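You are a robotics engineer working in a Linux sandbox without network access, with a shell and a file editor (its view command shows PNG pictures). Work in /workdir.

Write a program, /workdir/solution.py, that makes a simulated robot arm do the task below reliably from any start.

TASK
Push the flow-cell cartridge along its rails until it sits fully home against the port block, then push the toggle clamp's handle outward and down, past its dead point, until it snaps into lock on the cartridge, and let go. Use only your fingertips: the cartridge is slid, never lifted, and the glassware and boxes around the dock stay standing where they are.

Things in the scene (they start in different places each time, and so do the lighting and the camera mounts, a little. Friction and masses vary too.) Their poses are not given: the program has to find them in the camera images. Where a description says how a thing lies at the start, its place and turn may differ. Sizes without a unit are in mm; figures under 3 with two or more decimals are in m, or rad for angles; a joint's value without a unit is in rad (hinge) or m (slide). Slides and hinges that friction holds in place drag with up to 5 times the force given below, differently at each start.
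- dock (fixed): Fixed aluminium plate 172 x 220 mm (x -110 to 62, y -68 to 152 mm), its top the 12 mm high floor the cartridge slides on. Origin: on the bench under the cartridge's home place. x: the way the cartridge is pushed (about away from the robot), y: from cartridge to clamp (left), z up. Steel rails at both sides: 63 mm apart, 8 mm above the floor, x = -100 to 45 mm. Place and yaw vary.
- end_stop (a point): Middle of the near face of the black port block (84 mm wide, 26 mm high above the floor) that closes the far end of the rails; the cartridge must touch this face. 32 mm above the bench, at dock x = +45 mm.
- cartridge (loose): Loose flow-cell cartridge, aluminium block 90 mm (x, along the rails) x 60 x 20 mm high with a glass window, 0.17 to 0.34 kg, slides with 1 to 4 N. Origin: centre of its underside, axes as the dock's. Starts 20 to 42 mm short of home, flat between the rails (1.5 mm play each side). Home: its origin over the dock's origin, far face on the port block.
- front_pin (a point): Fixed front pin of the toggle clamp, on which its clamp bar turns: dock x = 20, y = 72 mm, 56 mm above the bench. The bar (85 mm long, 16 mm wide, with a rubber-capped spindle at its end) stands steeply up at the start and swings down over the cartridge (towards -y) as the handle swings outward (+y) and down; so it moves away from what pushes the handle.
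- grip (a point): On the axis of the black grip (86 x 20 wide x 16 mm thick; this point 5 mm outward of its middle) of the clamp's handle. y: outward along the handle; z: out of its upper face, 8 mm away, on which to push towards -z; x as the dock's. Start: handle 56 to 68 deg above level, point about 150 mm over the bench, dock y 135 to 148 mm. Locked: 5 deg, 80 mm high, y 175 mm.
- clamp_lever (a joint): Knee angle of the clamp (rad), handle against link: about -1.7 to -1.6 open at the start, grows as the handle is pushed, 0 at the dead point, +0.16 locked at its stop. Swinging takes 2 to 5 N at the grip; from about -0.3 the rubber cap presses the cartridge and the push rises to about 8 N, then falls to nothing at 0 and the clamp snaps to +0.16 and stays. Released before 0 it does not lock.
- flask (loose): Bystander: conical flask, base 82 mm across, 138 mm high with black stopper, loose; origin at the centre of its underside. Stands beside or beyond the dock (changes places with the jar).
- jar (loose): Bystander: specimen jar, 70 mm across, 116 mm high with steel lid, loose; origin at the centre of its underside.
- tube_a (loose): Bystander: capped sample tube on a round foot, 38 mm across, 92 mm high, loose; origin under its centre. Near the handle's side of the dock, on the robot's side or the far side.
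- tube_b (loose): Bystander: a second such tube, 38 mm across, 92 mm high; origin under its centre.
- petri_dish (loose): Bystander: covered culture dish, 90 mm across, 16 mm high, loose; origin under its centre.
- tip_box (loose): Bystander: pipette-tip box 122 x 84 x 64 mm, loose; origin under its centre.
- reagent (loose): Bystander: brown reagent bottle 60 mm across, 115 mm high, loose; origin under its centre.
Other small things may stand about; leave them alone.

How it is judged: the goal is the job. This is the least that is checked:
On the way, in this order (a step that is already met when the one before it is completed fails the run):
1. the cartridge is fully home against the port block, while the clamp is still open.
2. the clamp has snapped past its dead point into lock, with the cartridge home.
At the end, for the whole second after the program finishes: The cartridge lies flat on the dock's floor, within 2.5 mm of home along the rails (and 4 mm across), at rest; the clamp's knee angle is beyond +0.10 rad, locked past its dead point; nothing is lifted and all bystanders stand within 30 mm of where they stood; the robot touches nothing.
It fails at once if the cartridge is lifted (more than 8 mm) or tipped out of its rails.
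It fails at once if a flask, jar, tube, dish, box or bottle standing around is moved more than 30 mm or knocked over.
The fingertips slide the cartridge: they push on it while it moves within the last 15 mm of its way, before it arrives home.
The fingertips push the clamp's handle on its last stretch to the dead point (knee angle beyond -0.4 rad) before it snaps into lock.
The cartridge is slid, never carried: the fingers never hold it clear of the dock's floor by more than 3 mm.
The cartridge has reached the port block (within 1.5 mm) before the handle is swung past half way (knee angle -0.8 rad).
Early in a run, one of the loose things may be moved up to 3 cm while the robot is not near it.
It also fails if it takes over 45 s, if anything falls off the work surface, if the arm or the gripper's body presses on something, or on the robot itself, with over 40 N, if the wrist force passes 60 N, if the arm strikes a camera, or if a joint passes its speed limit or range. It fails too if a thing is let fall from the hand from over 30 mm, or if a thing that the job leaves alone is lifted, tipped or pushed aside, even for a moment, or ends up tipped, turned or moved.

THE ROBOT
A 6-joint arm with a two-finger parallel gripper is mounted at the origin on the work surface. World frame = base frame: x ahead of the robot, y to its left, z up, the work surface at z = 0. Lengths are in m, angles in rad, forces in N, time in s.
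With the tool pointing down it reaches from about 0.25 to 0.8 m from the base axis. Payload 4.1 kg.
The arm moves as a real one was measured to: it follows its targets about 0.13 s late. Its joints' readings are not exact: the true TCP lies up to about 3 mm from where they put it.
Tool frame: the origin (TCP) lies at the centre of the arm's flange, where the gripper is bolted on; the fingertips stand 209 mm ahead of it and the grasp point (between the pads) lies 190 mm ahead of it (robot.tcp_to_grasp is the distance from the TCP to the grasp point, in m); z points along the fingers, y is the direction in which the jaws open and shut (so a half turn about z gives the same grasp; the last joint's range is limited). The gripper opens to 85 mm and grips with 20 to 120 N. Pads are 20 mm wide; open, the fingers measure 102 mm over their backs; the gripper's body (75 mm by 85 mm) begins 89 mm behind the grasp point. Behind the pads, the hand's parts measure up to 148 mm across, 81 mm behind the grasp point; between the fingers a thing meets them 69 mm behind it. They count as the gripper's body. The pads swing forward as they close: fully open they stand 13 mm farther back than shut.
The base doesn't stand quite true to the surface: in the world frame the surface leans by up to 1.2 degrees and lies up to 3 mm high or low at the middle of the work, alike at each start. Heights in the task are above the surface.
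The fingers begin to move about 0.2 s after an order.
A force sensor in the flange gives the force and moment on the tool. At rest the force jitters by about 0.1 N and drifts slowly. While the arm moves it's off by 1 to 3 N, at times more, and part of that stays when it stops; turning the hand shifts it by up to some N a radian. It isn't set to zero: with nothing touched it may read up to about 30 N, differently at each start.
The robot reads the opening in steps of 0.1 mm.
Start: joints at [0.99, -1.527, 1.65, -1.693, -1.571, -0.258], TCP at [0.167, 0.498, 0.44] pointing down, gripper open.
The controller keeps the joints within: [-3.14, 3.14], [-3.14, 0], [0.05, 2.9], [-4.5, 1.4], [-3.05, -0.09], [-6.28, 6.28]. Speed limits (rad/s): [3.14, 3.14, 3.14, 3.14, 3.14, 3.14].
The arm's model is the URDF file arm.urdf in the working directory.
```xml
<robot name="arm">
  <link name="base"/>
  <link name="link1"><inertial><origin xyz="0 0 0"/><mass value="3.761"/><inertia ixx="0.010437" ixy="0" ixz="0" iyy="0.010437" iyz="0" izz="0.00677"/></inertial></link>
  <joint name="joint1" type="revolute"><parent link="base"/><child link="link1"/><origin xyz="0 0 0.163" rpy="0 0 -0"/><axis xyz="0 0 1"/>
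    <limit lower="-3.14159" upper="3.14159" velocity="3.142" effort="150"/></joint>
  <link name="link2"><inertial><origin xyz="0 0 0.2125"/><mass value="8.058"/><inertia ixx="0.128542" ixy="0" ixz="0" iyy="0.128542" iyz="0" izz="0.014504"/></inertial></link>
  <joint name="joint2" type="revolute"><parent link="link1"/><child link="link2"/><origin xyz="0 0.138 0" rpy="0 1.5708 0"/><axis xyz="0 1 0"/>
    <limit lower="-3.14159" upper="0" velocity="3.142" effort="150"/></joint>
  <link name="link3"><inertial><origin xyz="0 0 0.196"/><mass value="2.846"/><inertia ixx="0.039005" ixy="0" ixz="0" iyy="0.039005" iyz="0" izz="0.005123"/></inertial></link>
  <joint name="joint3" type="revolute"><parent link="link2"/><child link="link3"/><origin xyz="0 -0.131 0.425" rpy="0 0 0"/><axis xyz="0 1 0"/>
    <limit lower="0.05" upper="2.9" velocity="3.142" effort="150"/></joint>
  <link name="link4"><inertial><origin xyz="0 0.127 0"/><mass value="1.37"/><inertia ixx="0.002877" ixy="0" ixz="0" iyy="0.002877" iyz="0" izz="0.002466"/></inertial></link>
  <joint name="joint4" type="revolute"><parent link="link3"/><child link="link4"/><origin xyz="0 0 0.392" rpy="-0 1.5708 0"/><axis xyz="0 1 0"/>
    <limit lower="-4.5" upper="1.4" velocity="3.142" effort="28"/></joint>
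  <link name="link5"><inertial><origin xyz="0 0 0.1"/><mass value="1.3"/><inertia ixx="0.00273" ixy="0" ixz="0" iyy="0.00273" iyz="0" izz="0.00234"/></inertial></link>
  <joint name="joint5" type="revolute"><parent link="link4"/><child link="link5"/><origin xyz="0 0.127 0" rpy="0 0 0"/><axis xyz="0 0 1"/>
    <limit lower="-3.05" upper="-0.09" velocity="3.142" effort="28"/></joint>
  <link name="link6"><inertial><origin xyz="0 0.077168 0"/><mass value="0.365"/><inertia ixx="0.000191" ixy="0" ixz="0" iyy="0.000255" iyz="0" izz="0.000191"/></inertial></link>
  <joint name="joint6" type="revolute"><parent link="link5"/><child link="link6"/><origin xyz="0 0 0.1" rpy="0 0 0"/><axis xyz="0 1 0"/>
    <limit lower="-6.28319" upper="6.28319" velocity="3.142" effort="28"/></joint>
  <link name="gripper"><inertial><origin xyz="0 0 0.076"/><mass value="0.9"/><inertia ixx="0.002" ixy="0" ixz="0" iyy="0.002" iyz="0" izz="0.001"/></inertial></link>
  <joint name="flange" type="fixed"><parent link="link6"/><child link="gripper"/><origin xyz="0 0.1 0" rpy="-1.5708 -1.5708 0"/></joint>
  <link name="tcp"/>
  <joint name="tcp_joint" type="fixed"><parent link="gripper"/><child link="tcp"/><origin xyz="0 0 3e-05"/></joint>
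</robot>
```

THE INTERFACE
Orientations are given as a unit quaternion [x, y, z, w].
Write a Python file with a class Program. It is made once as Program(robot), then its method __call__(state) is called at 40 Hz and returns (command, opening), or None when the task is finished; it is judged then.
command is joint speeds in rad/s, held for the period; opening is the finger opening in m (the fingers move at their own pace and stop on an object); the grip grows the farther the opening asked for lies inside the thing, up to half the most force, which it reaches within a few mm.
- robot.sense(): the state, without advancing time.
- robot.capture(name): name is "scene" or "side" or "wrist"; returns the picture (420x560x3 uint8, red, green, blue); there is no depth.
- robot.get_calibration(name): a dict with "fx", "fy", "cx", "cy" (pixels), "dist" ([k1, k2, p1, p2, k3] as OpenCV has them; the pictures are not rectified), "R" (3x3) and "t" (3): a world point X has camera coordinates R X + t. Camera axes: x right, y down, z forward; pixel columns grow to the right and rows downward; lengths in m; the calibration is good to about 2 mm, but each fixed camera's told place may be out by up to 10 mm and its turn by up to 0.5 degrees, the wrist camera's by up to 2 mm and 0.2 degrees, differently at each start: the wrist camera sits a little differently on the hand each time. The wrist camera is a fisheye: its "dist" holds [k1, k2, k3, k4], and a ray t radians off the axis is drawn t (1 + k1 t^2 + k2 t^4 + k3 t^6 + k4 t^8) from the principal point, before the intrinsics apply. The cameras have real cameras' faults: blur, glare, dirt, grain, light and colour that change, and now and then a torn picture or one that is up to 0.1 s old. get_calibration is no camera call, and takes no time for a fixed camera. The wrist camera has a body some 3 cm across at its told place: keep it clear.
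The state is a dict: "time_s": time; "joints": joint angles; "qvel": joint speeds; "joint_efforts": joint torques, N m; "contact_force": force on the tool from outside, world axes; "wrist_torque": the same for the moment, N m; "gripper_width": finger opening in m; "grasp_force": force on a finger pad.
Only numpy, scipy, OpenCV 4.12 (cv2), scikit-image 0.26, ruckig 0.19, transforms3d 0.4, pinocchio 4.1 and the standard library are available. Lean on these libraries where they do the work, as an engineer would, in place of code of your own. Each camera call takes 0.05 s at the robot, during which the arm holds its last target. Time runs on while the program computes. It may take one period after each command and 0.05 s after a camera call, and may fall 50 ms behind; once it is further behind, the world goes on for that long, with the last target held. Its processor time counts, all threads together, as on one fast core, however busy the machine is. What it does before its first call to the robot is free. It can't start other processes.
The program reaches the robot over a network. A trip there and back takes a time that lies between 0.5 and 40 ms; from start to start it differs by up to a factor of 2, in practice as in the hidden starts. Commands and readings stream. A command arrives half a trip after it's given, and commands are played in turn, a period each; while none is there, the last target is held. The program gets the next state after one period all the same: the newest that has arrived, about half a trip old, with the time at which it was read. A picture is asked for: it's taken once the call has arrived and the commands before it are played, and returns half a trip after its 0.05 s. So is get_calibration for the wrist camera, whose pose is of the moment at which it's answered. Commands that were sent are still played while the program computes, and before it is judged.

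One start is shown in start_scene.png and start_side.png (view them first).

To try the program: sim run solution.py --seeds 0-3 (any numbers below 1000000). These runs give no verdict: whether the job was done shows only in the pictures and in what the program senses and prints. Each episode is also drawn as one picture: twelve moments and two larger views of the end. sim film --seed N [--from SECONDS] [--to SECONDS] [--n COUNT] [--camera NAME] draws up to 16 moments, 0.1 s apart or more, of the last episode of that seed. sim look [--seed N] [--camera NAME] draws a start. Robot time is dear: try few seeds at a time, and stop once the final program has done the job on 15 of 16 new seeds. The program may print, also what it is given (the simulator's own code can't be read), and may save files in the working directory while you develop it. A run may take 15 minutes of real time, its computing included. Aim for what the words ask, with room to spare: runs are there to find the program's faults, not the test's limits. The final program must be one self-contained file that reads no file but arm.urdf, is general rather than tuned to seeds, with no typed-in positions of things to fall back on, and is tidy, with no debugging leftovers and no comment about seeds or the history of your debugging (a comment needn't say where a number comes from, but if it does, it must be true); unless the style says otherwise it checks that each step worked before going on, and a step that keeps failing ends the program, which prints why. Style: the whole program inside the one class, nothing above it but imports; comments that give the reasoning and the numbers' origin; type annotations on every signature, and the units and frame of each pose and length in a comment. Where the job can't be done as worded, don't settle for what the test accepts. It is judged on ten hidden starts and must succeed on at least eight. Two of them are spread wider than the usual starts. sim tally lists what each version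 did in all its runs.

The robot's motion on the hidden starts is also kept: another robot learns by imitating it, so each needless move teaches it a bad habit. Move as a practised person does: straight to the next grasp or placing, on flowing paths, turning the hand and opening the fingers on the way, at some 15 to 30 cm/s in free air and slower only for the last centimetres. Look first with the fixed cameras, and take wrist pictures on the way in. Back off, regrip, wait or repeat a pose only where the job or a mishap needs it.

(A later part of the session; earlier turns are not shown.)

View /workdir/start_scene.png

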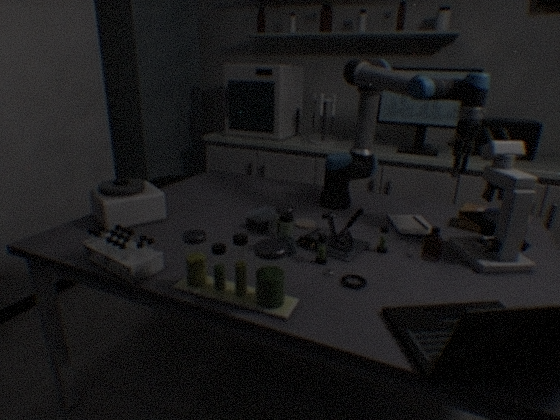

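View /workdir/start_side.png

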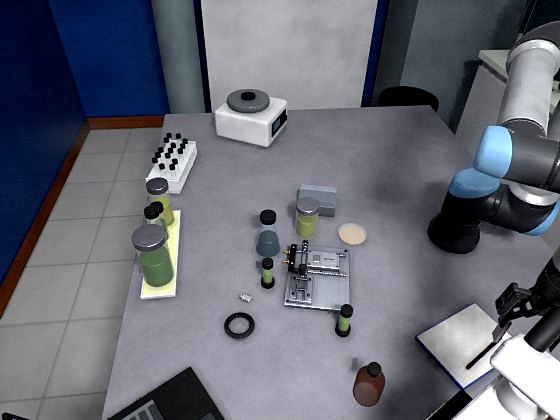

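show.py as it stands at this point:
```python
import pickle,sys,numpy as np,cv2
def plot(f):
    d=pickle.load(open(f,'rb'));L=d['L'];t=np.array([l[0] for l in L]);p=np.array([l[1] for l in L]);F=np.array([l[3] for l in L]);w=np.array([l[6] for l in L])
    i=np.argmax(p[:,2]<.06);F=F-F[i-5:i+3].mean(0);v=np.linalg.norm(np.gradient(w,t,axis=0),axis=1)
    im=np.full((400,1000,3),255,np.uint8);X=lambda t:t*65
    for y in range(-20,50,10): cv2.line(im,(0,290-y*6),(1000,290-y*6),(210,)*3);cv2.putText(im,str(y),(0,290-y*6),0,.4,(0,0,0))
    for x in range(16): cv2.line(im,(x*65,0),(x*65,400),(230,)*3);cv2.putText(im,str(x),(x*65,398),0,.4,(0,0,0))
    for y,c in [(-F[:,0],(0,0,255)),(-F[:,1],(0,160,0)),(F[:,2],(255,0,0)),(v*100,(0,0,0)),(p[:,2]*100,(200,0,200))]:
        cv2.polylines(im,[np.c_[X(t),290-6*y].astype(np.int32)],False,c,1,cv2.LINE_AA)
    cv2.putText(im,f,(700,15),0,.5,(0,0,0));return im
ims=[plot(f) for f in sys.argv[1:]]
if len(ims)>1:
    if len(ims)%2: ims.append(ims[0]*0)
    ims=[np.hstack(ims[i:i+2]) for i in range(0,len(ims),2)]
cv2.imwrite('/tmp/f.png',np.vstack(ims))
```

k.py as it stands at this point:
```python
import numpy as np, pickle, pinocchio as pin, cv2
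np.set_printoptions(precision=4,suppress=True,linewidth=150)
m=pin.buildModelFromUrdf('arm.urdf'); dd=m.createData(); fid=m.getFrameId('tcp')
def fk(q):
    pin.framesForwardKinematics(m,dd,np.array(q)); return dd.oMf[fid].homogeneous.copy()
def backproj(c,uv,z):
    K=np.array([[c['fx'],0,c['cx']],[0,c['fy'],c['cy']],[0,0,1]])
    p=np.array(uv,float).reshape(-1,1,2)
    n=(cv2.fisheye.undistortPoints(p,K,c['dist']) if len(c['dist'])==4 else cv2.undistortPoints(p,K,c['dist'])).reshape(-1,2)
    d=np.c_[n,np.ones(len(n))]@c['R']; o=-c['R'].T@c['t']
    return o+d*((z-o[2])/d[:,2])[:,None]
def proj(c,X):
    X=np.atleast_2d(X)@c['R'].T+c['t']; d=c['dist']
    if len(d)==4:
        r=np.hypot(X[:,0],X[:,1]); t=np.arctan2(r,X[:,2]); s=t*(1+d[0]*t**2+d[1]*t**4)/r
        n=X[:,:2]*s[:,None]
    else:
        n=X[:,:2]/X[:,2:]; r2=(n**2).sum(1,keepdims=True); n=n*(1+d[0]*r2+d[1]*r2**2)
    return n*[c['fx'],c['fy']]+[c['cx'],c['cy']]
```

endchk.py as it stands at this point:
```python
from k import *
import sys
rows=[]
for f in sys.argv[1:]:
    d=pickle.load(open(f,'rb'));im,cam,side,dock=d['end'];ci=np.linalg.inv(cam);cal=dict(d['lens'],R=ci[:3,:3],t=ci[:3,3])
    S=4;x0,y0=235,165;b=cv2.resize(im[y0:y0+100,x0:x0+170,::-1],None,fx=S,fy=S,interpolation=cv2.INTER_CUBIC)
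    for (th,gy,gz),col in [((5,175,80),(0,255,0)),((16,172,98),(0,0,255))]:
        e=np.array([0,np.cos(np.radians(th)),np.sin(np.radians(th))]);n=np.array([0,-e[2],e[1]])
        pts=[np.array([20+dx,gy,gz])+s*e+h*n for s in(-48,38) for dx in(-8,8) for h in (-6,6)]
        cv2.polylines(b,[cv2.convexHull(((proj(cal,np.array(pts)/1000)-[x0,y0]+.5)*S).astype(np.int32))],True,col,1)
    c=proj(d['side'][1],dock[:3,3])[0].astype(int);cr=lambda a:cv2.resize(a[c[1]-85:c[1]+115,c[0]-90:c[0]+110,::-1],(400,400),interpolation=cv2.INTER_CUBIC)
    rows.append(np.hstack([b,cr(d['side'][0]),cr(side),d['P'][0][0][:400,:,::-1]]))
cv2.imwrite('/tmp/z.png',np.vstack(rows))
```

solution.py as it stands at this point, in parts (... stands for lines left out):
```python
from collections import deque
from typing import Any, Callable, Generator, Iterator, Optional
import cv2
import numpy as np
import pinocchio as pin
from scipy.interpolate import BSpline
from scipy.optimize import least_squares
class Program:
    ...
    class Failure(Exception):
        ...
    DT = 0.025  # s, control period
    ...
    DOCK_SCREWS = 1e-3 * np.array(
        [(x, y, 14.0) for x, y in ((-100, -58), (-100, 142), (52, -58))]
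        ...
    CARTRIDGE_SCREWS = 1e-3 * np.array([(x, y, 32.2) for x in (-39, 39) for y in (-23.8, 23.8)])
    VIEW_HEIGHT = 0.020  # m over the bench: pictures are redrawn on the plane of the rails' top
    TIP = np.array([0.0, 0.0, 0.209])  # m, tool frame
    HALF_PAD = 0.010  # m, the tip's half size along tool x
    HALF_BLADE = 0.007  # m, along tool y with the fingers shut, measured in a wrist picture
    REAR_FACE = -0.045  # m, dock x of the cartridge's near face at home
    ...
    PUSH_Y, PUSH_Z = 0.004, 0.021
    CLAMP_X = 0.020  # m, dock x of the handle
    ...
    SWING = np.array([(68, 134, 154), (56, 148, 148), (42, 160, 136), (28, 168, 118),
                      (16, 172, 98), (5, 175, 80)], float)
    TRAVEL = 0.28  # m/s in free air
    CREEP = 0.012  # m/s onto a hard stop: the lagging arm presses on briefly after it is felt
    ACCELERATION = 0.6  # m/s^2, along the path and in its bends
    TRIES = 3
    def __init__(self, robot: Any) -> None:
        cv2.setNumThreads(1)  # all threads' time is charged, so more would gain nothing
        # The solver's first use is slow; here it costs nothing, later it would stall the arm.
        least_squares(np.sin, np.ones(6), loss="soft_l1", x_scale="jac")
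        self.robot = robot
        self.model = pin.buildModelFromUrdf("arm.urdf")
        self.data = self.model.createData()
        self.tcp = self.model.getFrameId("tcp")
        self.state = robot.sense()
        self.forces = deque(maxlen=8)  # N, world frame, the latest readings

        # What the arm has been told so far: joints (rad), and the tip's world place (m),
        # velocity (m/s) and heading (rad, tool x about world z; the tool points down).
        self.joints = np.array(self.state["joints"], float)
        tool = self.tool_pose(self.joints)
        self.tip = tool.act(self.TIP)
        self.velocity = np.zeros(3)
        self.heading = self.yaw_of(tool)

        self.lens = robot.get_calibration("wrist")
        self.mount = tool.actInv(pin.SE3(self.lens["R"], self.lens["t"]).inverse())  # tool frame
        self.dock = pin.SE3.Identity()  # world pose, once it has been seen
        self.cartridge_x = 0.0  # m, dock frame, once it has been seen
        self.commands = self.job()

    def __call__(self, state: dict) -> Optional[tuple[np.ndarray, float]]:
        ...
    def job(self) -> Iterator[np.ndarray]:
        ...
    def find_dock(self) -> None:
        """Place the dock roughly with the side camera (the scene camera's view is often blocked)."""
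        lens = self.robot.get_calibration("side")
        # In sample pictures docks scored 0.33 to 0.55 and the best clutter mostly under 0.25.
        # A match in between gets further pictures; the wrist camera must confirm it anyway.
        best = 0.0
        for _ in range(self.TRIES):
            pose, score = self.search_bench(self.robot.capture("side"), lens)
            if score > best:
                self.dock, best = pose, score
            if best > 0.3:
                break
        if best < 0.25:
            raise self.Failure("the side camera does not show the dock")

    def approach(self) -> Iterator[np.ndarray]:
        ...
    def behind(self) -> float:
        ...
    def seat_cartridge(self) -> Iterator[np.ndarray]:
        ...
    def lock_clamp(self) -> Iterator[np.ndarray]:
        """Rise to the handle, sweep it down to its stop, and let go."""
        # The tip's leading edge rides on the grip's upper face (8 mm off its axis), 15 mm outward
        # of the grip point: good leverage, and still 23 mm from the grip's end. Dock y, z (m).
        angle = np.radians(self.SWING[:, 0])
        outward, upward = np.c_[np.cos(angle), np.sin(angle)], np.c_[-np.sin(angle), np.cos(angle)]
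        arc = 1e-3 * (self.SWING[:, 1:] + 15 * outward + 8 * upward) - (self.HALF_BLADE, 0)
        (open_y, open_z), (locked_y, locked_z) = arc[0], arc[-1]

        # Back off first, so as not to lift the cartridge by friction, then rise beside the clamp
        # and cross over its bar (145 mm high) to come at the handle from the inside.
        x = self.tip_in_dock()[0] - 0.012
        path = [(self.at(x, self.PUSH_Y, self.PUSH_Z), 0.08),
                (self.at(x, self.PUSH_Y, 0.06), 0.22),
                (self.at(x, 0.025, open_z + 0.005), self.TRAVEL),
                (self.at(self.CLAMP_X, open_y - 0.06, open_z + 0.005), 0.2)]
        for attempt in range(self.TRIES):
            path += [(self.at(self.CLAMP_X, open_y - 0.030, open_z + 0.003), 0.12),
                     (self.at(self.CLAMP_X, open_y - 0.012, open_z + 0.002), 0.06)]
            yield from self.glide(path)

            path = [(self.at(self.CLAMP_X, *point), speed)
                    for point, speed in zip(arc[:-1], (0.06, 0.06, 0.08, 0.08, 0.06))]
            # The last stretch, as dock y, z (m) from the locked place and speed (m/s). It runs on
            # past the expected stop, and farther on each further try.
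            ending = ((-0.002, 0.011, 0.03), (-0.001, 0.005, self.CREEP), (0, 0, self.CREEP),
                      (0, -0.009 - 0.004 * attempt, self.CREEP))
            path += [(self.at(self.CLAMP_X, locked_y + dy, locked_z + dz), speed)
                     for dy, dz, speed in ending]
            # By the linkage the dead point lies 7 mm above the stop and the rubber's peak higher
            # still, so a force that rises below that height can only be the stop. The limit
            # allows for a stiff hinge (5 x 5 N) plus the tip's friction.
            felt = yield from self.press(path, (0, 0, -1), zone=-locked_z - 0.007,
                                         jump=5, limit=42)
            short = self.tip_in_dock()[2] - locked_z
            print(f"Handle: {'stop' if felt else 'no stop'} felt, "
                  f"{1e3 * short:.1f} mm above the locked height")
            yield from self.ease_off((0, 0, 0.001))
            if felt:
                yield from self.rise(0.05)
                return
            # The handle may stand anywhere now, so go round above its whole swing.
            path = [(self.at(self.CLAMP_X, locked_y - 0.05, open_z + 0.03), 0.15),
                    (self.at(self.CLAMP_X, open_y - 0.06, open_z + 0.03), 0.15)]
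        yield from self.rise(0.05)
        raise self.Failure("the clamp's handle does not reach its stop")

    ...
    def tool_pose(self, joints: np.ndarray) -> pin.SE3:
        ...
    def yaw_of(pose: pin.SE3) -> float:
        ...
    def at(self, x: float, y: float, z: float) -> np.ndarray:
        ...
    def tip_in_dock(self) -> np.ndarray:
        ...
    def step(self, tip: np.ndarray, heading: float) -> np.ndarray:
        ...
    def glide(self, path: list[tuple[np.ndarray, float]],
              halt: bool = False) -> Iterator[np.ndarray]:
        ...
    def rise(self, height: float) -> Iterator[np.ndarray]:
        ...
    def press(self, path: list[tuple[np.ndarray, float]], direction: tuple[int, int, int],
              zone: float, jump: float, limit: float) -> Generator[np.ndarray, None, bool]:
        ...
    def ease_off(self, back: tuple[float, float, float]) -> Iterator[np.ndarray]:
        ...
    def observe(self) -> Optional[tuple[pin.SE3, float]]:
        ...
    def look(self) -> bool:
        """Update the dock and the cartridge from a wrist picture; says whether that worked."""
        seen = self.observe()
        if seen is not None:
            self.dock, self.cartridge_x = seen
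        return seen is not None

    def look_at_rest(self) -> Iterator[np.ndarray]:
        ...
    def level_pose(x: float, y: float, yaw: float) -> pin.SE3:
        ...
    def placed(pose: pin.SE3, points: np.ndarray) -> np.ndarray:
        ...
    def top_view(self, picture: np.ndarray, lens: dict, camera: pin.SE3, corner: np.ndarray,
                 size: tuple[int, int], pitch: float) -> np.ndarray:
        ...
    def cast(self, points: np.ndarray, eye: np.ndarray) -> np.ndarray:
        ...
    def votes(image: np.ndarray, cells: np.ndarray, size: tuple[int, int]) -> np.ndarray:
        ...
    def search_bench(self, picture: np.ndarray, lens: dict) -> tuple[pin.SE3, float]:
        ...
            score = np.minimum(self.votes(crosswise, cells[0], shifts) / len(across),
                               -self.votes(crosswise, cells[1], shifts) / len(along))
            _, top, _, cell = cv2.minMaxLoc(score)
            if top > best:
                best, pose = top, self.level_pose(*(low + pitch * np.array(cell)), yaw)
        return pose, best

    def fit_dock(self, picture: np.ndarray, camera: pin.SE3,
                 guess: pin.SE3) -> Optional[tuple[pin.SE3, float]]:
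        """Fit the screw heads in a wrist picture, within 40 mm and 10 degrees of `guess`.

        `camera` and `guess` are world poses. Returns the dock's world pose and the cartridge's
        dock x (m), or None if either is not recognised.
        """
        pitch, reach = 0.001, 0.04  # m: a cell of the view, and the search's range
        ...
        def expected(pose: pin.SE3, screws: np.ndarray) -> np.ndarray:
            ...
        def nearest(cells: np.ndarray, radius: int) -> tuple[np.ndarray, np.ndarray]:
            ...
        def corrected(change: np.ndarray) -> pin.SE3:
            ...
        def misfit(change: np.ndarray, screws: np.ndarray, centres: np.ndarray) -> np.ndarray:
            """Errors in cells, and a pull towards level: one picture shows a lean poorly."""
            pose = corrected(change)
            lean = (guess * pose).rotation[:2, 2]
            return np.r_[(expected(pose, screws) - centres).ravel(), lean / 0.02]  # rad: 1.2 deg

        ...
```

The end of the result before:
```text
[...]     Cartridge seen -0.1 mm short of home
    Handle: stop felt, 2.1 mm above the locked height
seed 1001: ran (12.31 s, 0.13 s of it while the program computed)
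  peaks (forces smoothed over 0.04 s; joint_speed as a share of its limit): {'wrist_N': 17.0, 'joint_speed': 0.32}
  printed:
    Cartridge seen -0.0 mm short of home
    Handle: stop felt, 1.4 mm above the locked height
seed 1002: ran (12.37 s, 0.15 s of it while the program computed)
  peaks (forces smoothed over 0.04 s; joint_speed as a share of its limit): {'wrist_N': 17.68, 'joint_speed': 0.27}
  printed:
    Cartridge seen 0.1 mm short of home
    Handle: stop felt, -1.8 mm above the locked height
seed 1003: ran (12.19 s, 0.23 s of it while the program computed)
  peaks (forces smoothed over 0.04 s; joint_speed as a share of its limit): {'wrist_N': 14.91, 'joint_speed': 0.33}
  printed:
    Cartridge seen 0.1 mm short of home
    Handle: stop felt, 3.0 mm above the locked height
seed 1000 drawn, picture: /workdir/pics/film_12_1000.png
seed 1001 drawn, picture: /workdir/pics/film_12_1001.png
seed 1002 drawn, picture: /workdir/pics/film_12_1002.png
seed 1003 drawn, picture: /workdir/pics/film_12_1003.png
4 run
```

```bash
cd /workdir; cat > ends.py <<'E'
import cv2,sys,numpy as np
t=[]
for f in sys.argv[1:]:
    im=cv2.imread(f)[675:]; a=cv2.resize(im[150:330,230:530],None,fx=2,fy=2,interpolation=cv2.INTER_CUBIC); b=cv2.resize(im[140:410,760:1060],(400,360),interpolation=cv2.INTER_CUBIC)
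    c=np.hstack([a,b]); cv2.putText(c,f[-8:-4],(5,20),0,.7,(0,0,255),2); t.append(c)
cv2.imwrite('/tmp/z.png',np.vstack([np.hstack(t[i:i+2]) for i in range(0,len(t),2)]))
E
python3 ends.py pics/film_12_*; f=$(sim film --seed 1000 --from 0.4 --to 1.1 --n 8 --camera wrist | awk '{print $2}'); cp $f /tmp/a.png
```

View /tmp/z.png

View /tmp/a.png

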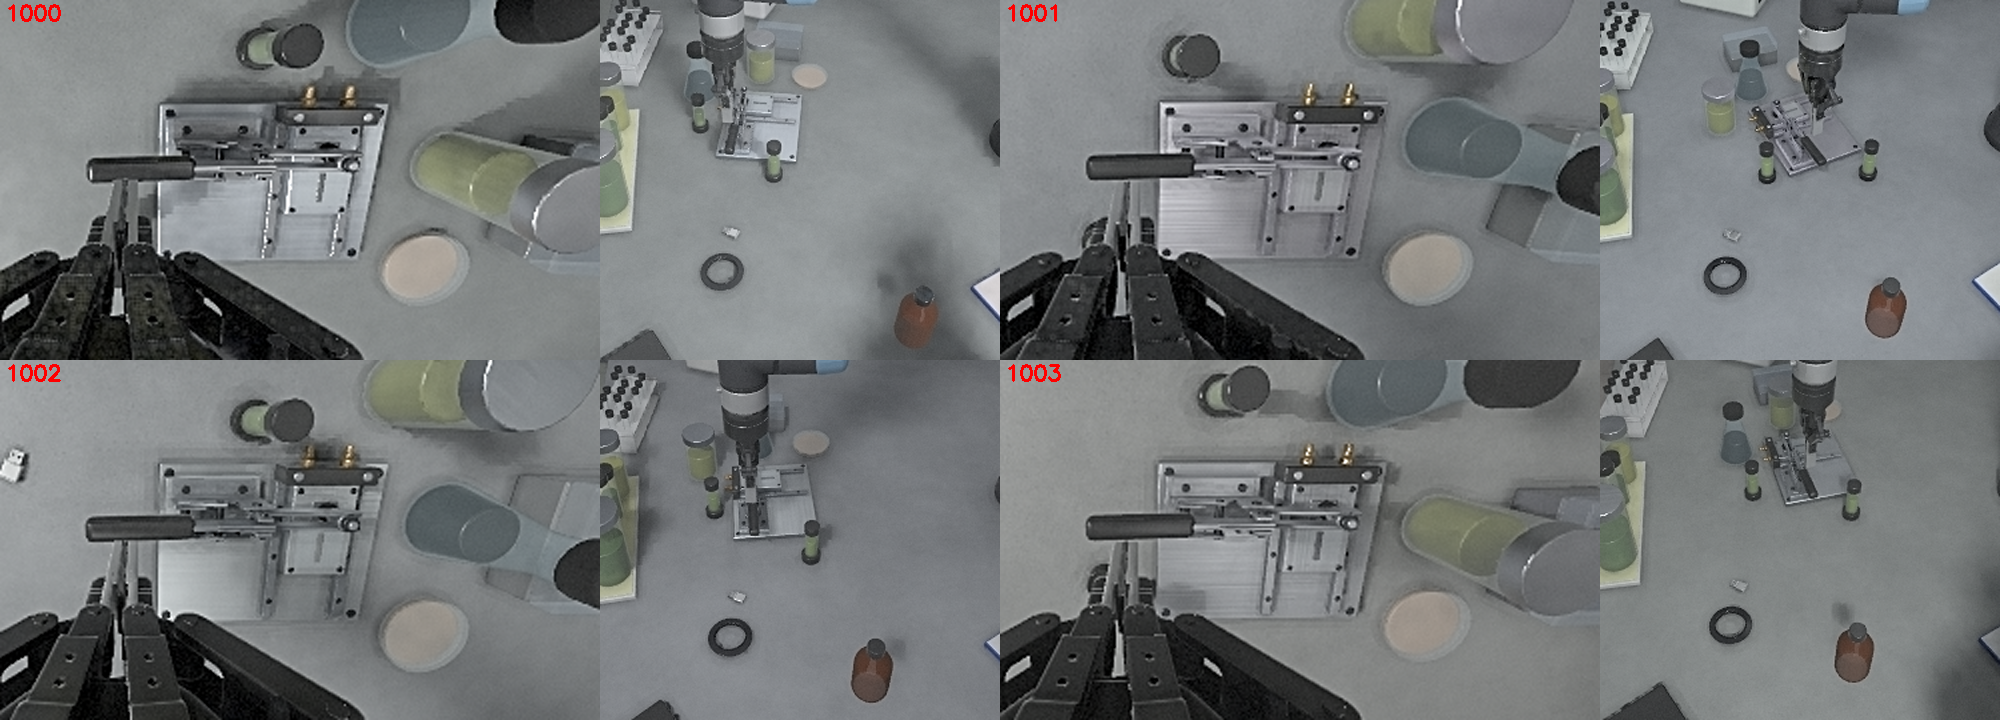

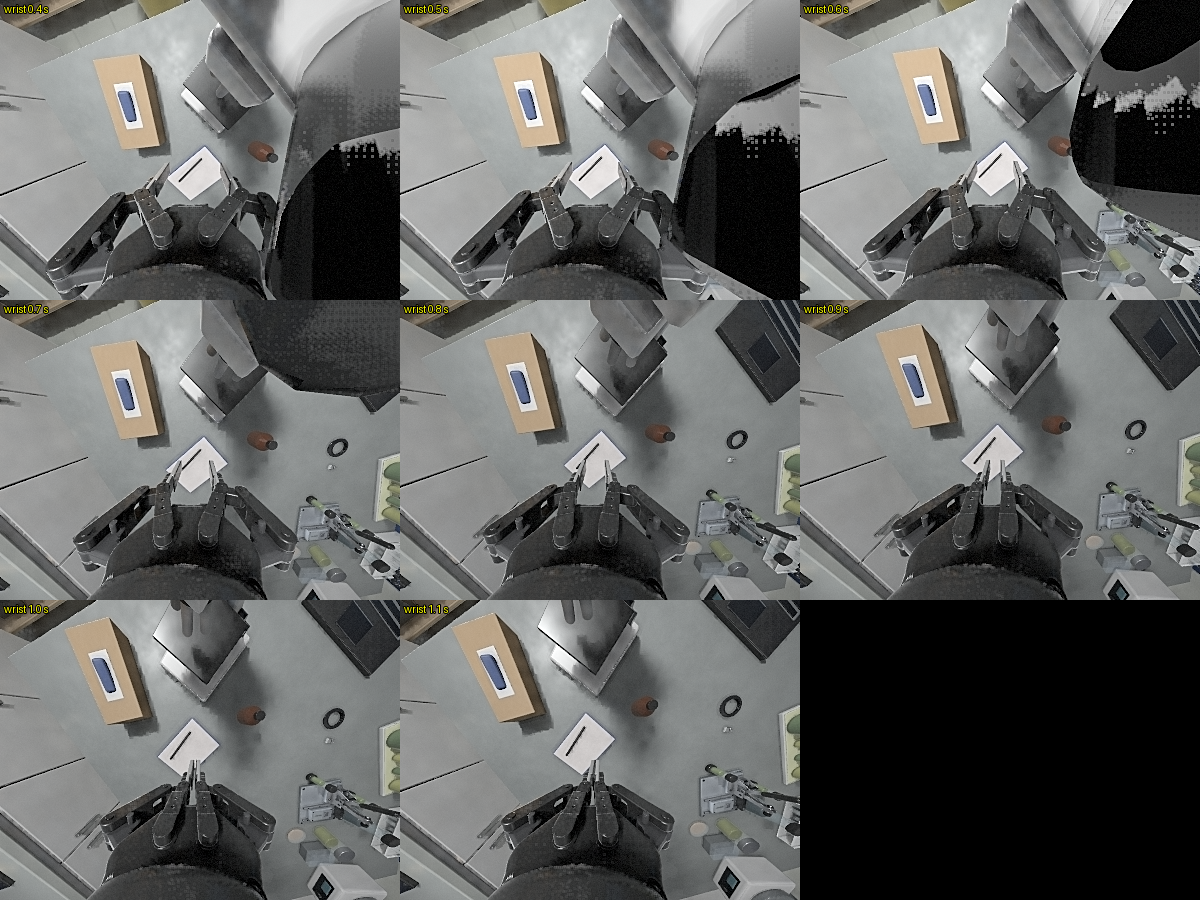

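```bash
cd /workdir; sim run solution.py --seeds 1004-1009 | grep -v -e printed -e drawn
```

```text
seed 1004: ran (12.52 s, 0.11 s of it while the program computed)
  peaks (forces smoothed over 0.04 s; joint_speed as a share of its limit): {'wrist_N': 15.91, 'joint_speed': 0.32}
    Cartridge seen -0.3 mm short of home
    Handle: stop felt, -0.6 mm above the locked height
seed 1005: ran (11.69 s, 0.16 s of it while the program computed)
  peaks (forces smoothed over 0.04 s; joint_speed as a share of its limit): {'wrist_N': 18.01, 'joint_speed': 0.32}
    Cartridge seen 0.1 mm short of home
    Handle: stop felt, -2.2 mm above the locked height
seed 1006: ran (11.61 s, 0.09 s of it while the program computed)
  peaks (forces smoothed over 0.04 s; joint_speed as a share of its limit): {'wrist_N': 22.4, 'joint_speed': 0.3}
    Cartridge seen -0.0 mm short of home
    Handle: stop felt, 6.2 mm above the locked height
seed 1007: ran (11.66 s, 0.16 s of it while the program computed)
  peaks (forces smoothed over 0.04 s; joint_speed as a share of its limit): {'wrist_N': 20.72, 'joint_speed': 0.29}
    Cartridge seen 0.2 mm short of home
    Handle: stop felt, 2.8 mm above the locked height
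seed 1008: ran (11.97 s)
  peaks (forces smoothed over 0.04 s; joint_speed as a share of its limit): {'wrist_N': 12.72, 'joint_speed': 0.28}
    Cartridge seen 0.1 mm short of home
    Handle: stop felt, -1.5 mm above the locked height
seed 1009: ran (11.53 s)
  peaks (forces smoothed over 0.04 s; joint_speed as a share of its limit): {'wrist_N': 15.6, 'joint_speed': 0.26}
    Cartridge seen -0.0 mm short of home
    Handle: stop felt, 4.4 mm above the locked height
6 run
```

```bash
cd /workdir; cp pics/film_*_1006.png /tmp/e_1006.png; mv data/run_* old/; cat solution.py devtail.py > dev.py; sim run dev.py --seeds 1006; python3 show.py data/run_*; python3 endchk.py data/run_*; python3 -c "
import cv2,numpy as np
a=cv2.imread('/tmp/z.png');b=cv2.imread('/tmp/f.png');d=__import__('pickle').load(open(__import__('glob').glob('data/run_*')[0],'rb'))
cv2.imwrite('/tmp/z.png',np.vstack([a,np.hstack([b,d['P'][1][0][:400,:520,::-1],d['P'][2][0][:400,:520,::-1]])]))"
```

View /tmp/z.png

```text
seed 1006: ran (12.11 s)
  peaks (forces smoothed over 0.04 s; joint_speed as a share of its limit): {'wrist_N': 18.03, 'joint_speed': 0.3}
  printed:
    side [ 0.538 -0.15   0.   ] -12 0.48
      look t=3.22 (array([ 534. , -159.9,   -8.3]), array([  0.4,   0.3, -10.7]), -24.5) 0.031
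      look t=3.95 (array([ 533.3, -159.4,   -9.3]), array([ -0.7,   0.5, -10.6]), -24.9) 0.034
      look t=5.68 (array([ 532.3, -158.9,   -9. ]), array([ -0.7,   1.2, -10.5]), -0.2) 0.039
    Cartridge seen 0.2 mm short of home
    Handle: stop felt, 6.2 mm above the locked height
    data/run_538_-150.pkl
seed 1006 drawn, picture: /workdir/pics/film_19_1006.png
1 run
```

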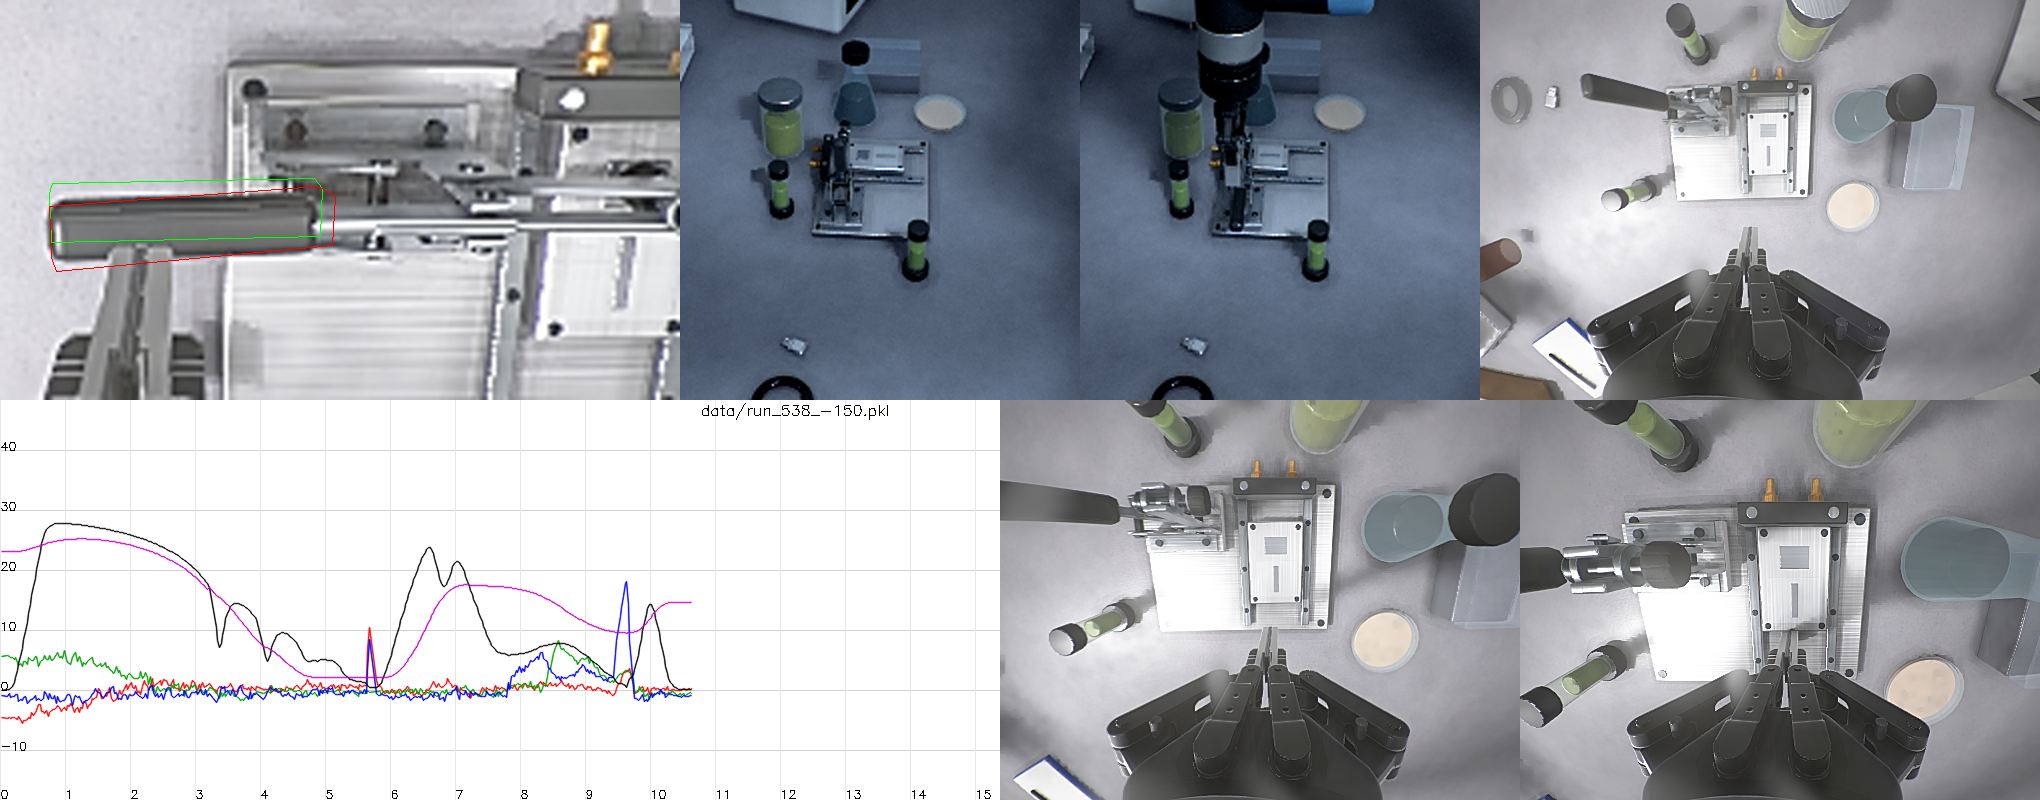

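```bash
cd /workdir; cp solution.py old/sol_v1.py; python3 - <<'E'
s=open('solution.py').read()
def rep(a,b):
    global s
    assert s.count(a)==1,a
    s=s.replace(a,b)
rep("""    def fit_dock(self, picture: np.ndarray, camera: pin.SE3,
                 guess: pin.SE3) -> Optional[tuple[pin.SE3, float]]:""","""    def fit_dock(self, picture: np.ndarray, camera: pin.SE3,
                 guess: pin.SE3) -> Optional[tuple[pin.SE3, float]]:""")
rep('''            """Errors in cells, and a pull towards level: one picture shows a lean poorly."""
            pose = corrected(change)
            lean = (guess * pose).rotation[:2, 2]
            return np.r_[(expected(pose, screws) - centres).ravel(), lean / 0.02]  # rad: 1.2 deg
''','''            """Errors in cells, and a pull towards the guess's lean, which a picture shows poorly."""
            errors = expected(corrected(change), screws) - centres
            return np.r_[errors.ravel(), change[3:5] / self.lean_doubt]
''')
open('solution.py','w').write(s)
E
cat > t_lean.py <<'E'
from k import *
import glob
from solution import Program
p=Program.__new__(Program)
for d1,d2 in [(.02,.02),(.02,.005),(.02,.002),(.05,.002),(.2,.002)]:
  E=[];Ls=[]
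  for f in sorted(glob.glob('data/run_*')+glob.glob('old/run_*')):
    d=pickle.load(open(f,'rb'));p.lens=d['lens'];g=pin.SE3(d['P'][0][2])
    for (im,cam,_,t),p.lean_doubt in zip(d['P'][:2],(d1,d2)): g=p.fit_dock(im,pin.SE3(cam),g)[0]
    w=min((l for l in d['L'] if l[1][1]>.175 and l[1][0]>0 and l[0]>6),key=lambda l:l[1][2])[6]
    E.append(g.actInv(w)[2]*1000-89.3);Ls.append(np.degrees(pin.rpy.matrixToRpy((g*p.level_pose(0,0,-p.yaw_of(g))).rotation))[:2])
  print(d1,d2,np.round(E,1),np.mean(E).round(1),np.std(E).round(1),np.mean(Ls,0),np.std(Ls,0))
E
python3 t_lean.py
```

```text
0.02 0.02 [ 5.5 -2.6  1.1  1.7 -1.  -0.2  2.5] 1.0 2.4 [0.349  0.4821] [0.3953 0.161 ]
0.02 0.005 [ 2.  -2.2  1.2  0.8 -0.5  0.   2.8] 0.6 1.5 [0.3381 0.2511] [0.1324 0.146 ]
0.02 0.002 [ 1.  -2.1  1.3  0.9 -0.4  0.1  2.8] 0.5 1.4 [0.3128 0.2239] [0.1342 0.1492]
0.05 0.002 [ 0.5 -3.   1.7  0.4 -0.5 -0.5  3.9] 0.4 2.0 [0.4787 0.3633] [0.2727 0.3386]
0.2 0.002 [ 0.4 -3.6  2.7  0.2 -0.5 -0.7  4.6] 0.4 2.4 [0.5227 0.4217] [0.3617 0.476 ]
```

```bash
cd /workdir; python3 - <<'E'
s=open('solution.py').read()
def rep(a,b):
    global s
    assert s.count(a)==1,a
    s=s.replace(a,b)
rep("        self.commands = self.job()\n","        self.lean_doubt = 0.02  # rad; the bench leans by up to 1.2 degrees\n        self.commands = self.job()\n")
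rep("""            self.dock, self.cartridge_x = seen
""","""            self.dock, self.cartridge_x = seen
            # The first, highest view shows the lean best; closer ones lose the outer screws.
            self.lean_doubt = 0.003
""")
rep('''"""Errors in cells, and a pull towards the guess's lean, which a picture shows poorly."""''','''"""Errors in cells, and a pull towards the guess's lean, which shows but poorly."""''')
rep("Place the dock roughly with the side camera (the scene camera's view is often blocked).","Place the dock roughly with the side camera (glassware hides it from the other).")
rep("((-0.002, 0.011, 0.03), (-0.001, 0.005, self.CREEP)","((-0.002, 0.012, 0.03), (-0.001, 0.006, self.CREEP)")
rep("""            # By the linkage the dead point lies 7 mm above the stop and the rubber's peak higher
            # still, so a force that rises below that height can only be the stop. The limit
            # allows for a stiff hinge (5 x 5 N) plus the tip's friction.
""","""            # The rubber's resistance was measured to peak some 15 mm above the stop and then to
            # fall, so a force that rises within 9 mm of that height can only be the stop. The
            # limit allows for a stiff hinge (5 x 5 N) plus the tip's friction.
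""")
rep("within 9 mm of that height can only be the stop. The\n            # limit","in the last 9 mm can only be the stop. The limit\n            #")
rep("zone=-locked_z - 0.007","zone=-locked_z - 0.009")
open('solution.py','w').write(s)
E
awk 'length>100' solution.py; grep -n -A3 "rubber's" solution.py; python3 mock.py | grep -c False; sim run solution.py --seeds 2000-2007 | grep -v -e printed -e drawn; python3 ends.py pics/film_*_200?.png
```

View /tmp/z.png

```text
199:            # The rubber's resistance was measured to peak some 15 mm above the stop and then to
200-            # fall, so a force that rises in the last 9 mm can only be the stop. The limit
201-            # allows for a stiff hinge (5 x 5 N) plus the tip's friction.
202-            felt = yield from self.press(path, (0, 0, -1), zone=-locked_z - 0.009,
26
seed 2000: ran (12.32 s, 0.62 s of it while the program computed)
  peaks (forces smoothed over 0.04 s; joint_speed as a share of its limit): {'wrist_N': 19.46, 'joint_speed': 0.27}
    Cartridge seen 0.2 mm short of home
    Handle: stop felt, 0.5 mm above the locked height
seed 2001: ran (12.67 s, 0.27 s of it while the program computed)
  peaks (forces smoothed over 0.04 s; joint_speed as a share of its limit): {'wrist_N': 11.14, 'joint_speed': 0.3}
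    Cartridge seen 0.1 mm short of home
    Handle: stop felt, 0.5 mm above the locked height
seed 2002: ran (11.92 s, 0.28 s of it while the program computed)
  peaks (forces smoothed over 0.04 s; joint_speed as a share of its limit): {'wrist_N': 18.54, 'joint_speed': 0.24}
    Cartridge seen -0.2 mm short of home
    Handle: stop felt, 2.0 mm above the locked height
seed 2003: ran (12.13 s, 0.47 s of it while the program computed)
  peaks (forces smoothed over 0.04 s; joint_speed as a share of its limit): {'wrist_N': 18.48, 'joint_speed': 0.27}
    Cartridge seen 0.0 mm short of home
    Handle: stop felt, 2.1 mm above the locked height
seed 2004: ran (12.06 s, 0.05 s of it while the program computed)
  peaks (forces smoothed over 0.04 s; joint_speed as a share of its limit): {'wrist_N': 13.47, 'joint_speed': 0.35}
    Cartridge seen 0.1 mm short of home
    Handle: stop felt, 1.2 mm above the locked height
seed 2005: ran (11.86 s, 0.05 s of it while the program computed)
  peaks (forces smoothed over 0.04 s; joint_speed as a share of its limit): {'wrist_N': 17.31, 'joint_speed': 0.27}
    Cartridge seen 0.2 mm short of home
    Handle: stop felt, -0.2 mm above the locked height
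seed 2006: ran (11.91 s, 0.28 s of it while the program computed)
  peaks (forces smoothed over 0.04 s; joint_speed as a share of its limit): {'wrist_N': 16.52, 'joint_speed': 0.24}
    Cartridge seen 0.0 mm short of home
    Handle: stop felt, 1.3 mm above the locked height
seed 2007: ran (12.29 s)
  peaks (forces smoothed over 0.04 s; joint_speed as a share of its limit): {'wrist_N': 17.88, 'joint_speed': 0.28}
    Cartridge seen -0.1 mm short of home
    Handle: stop felt, 1.9 mm above the locked height
8 run
```

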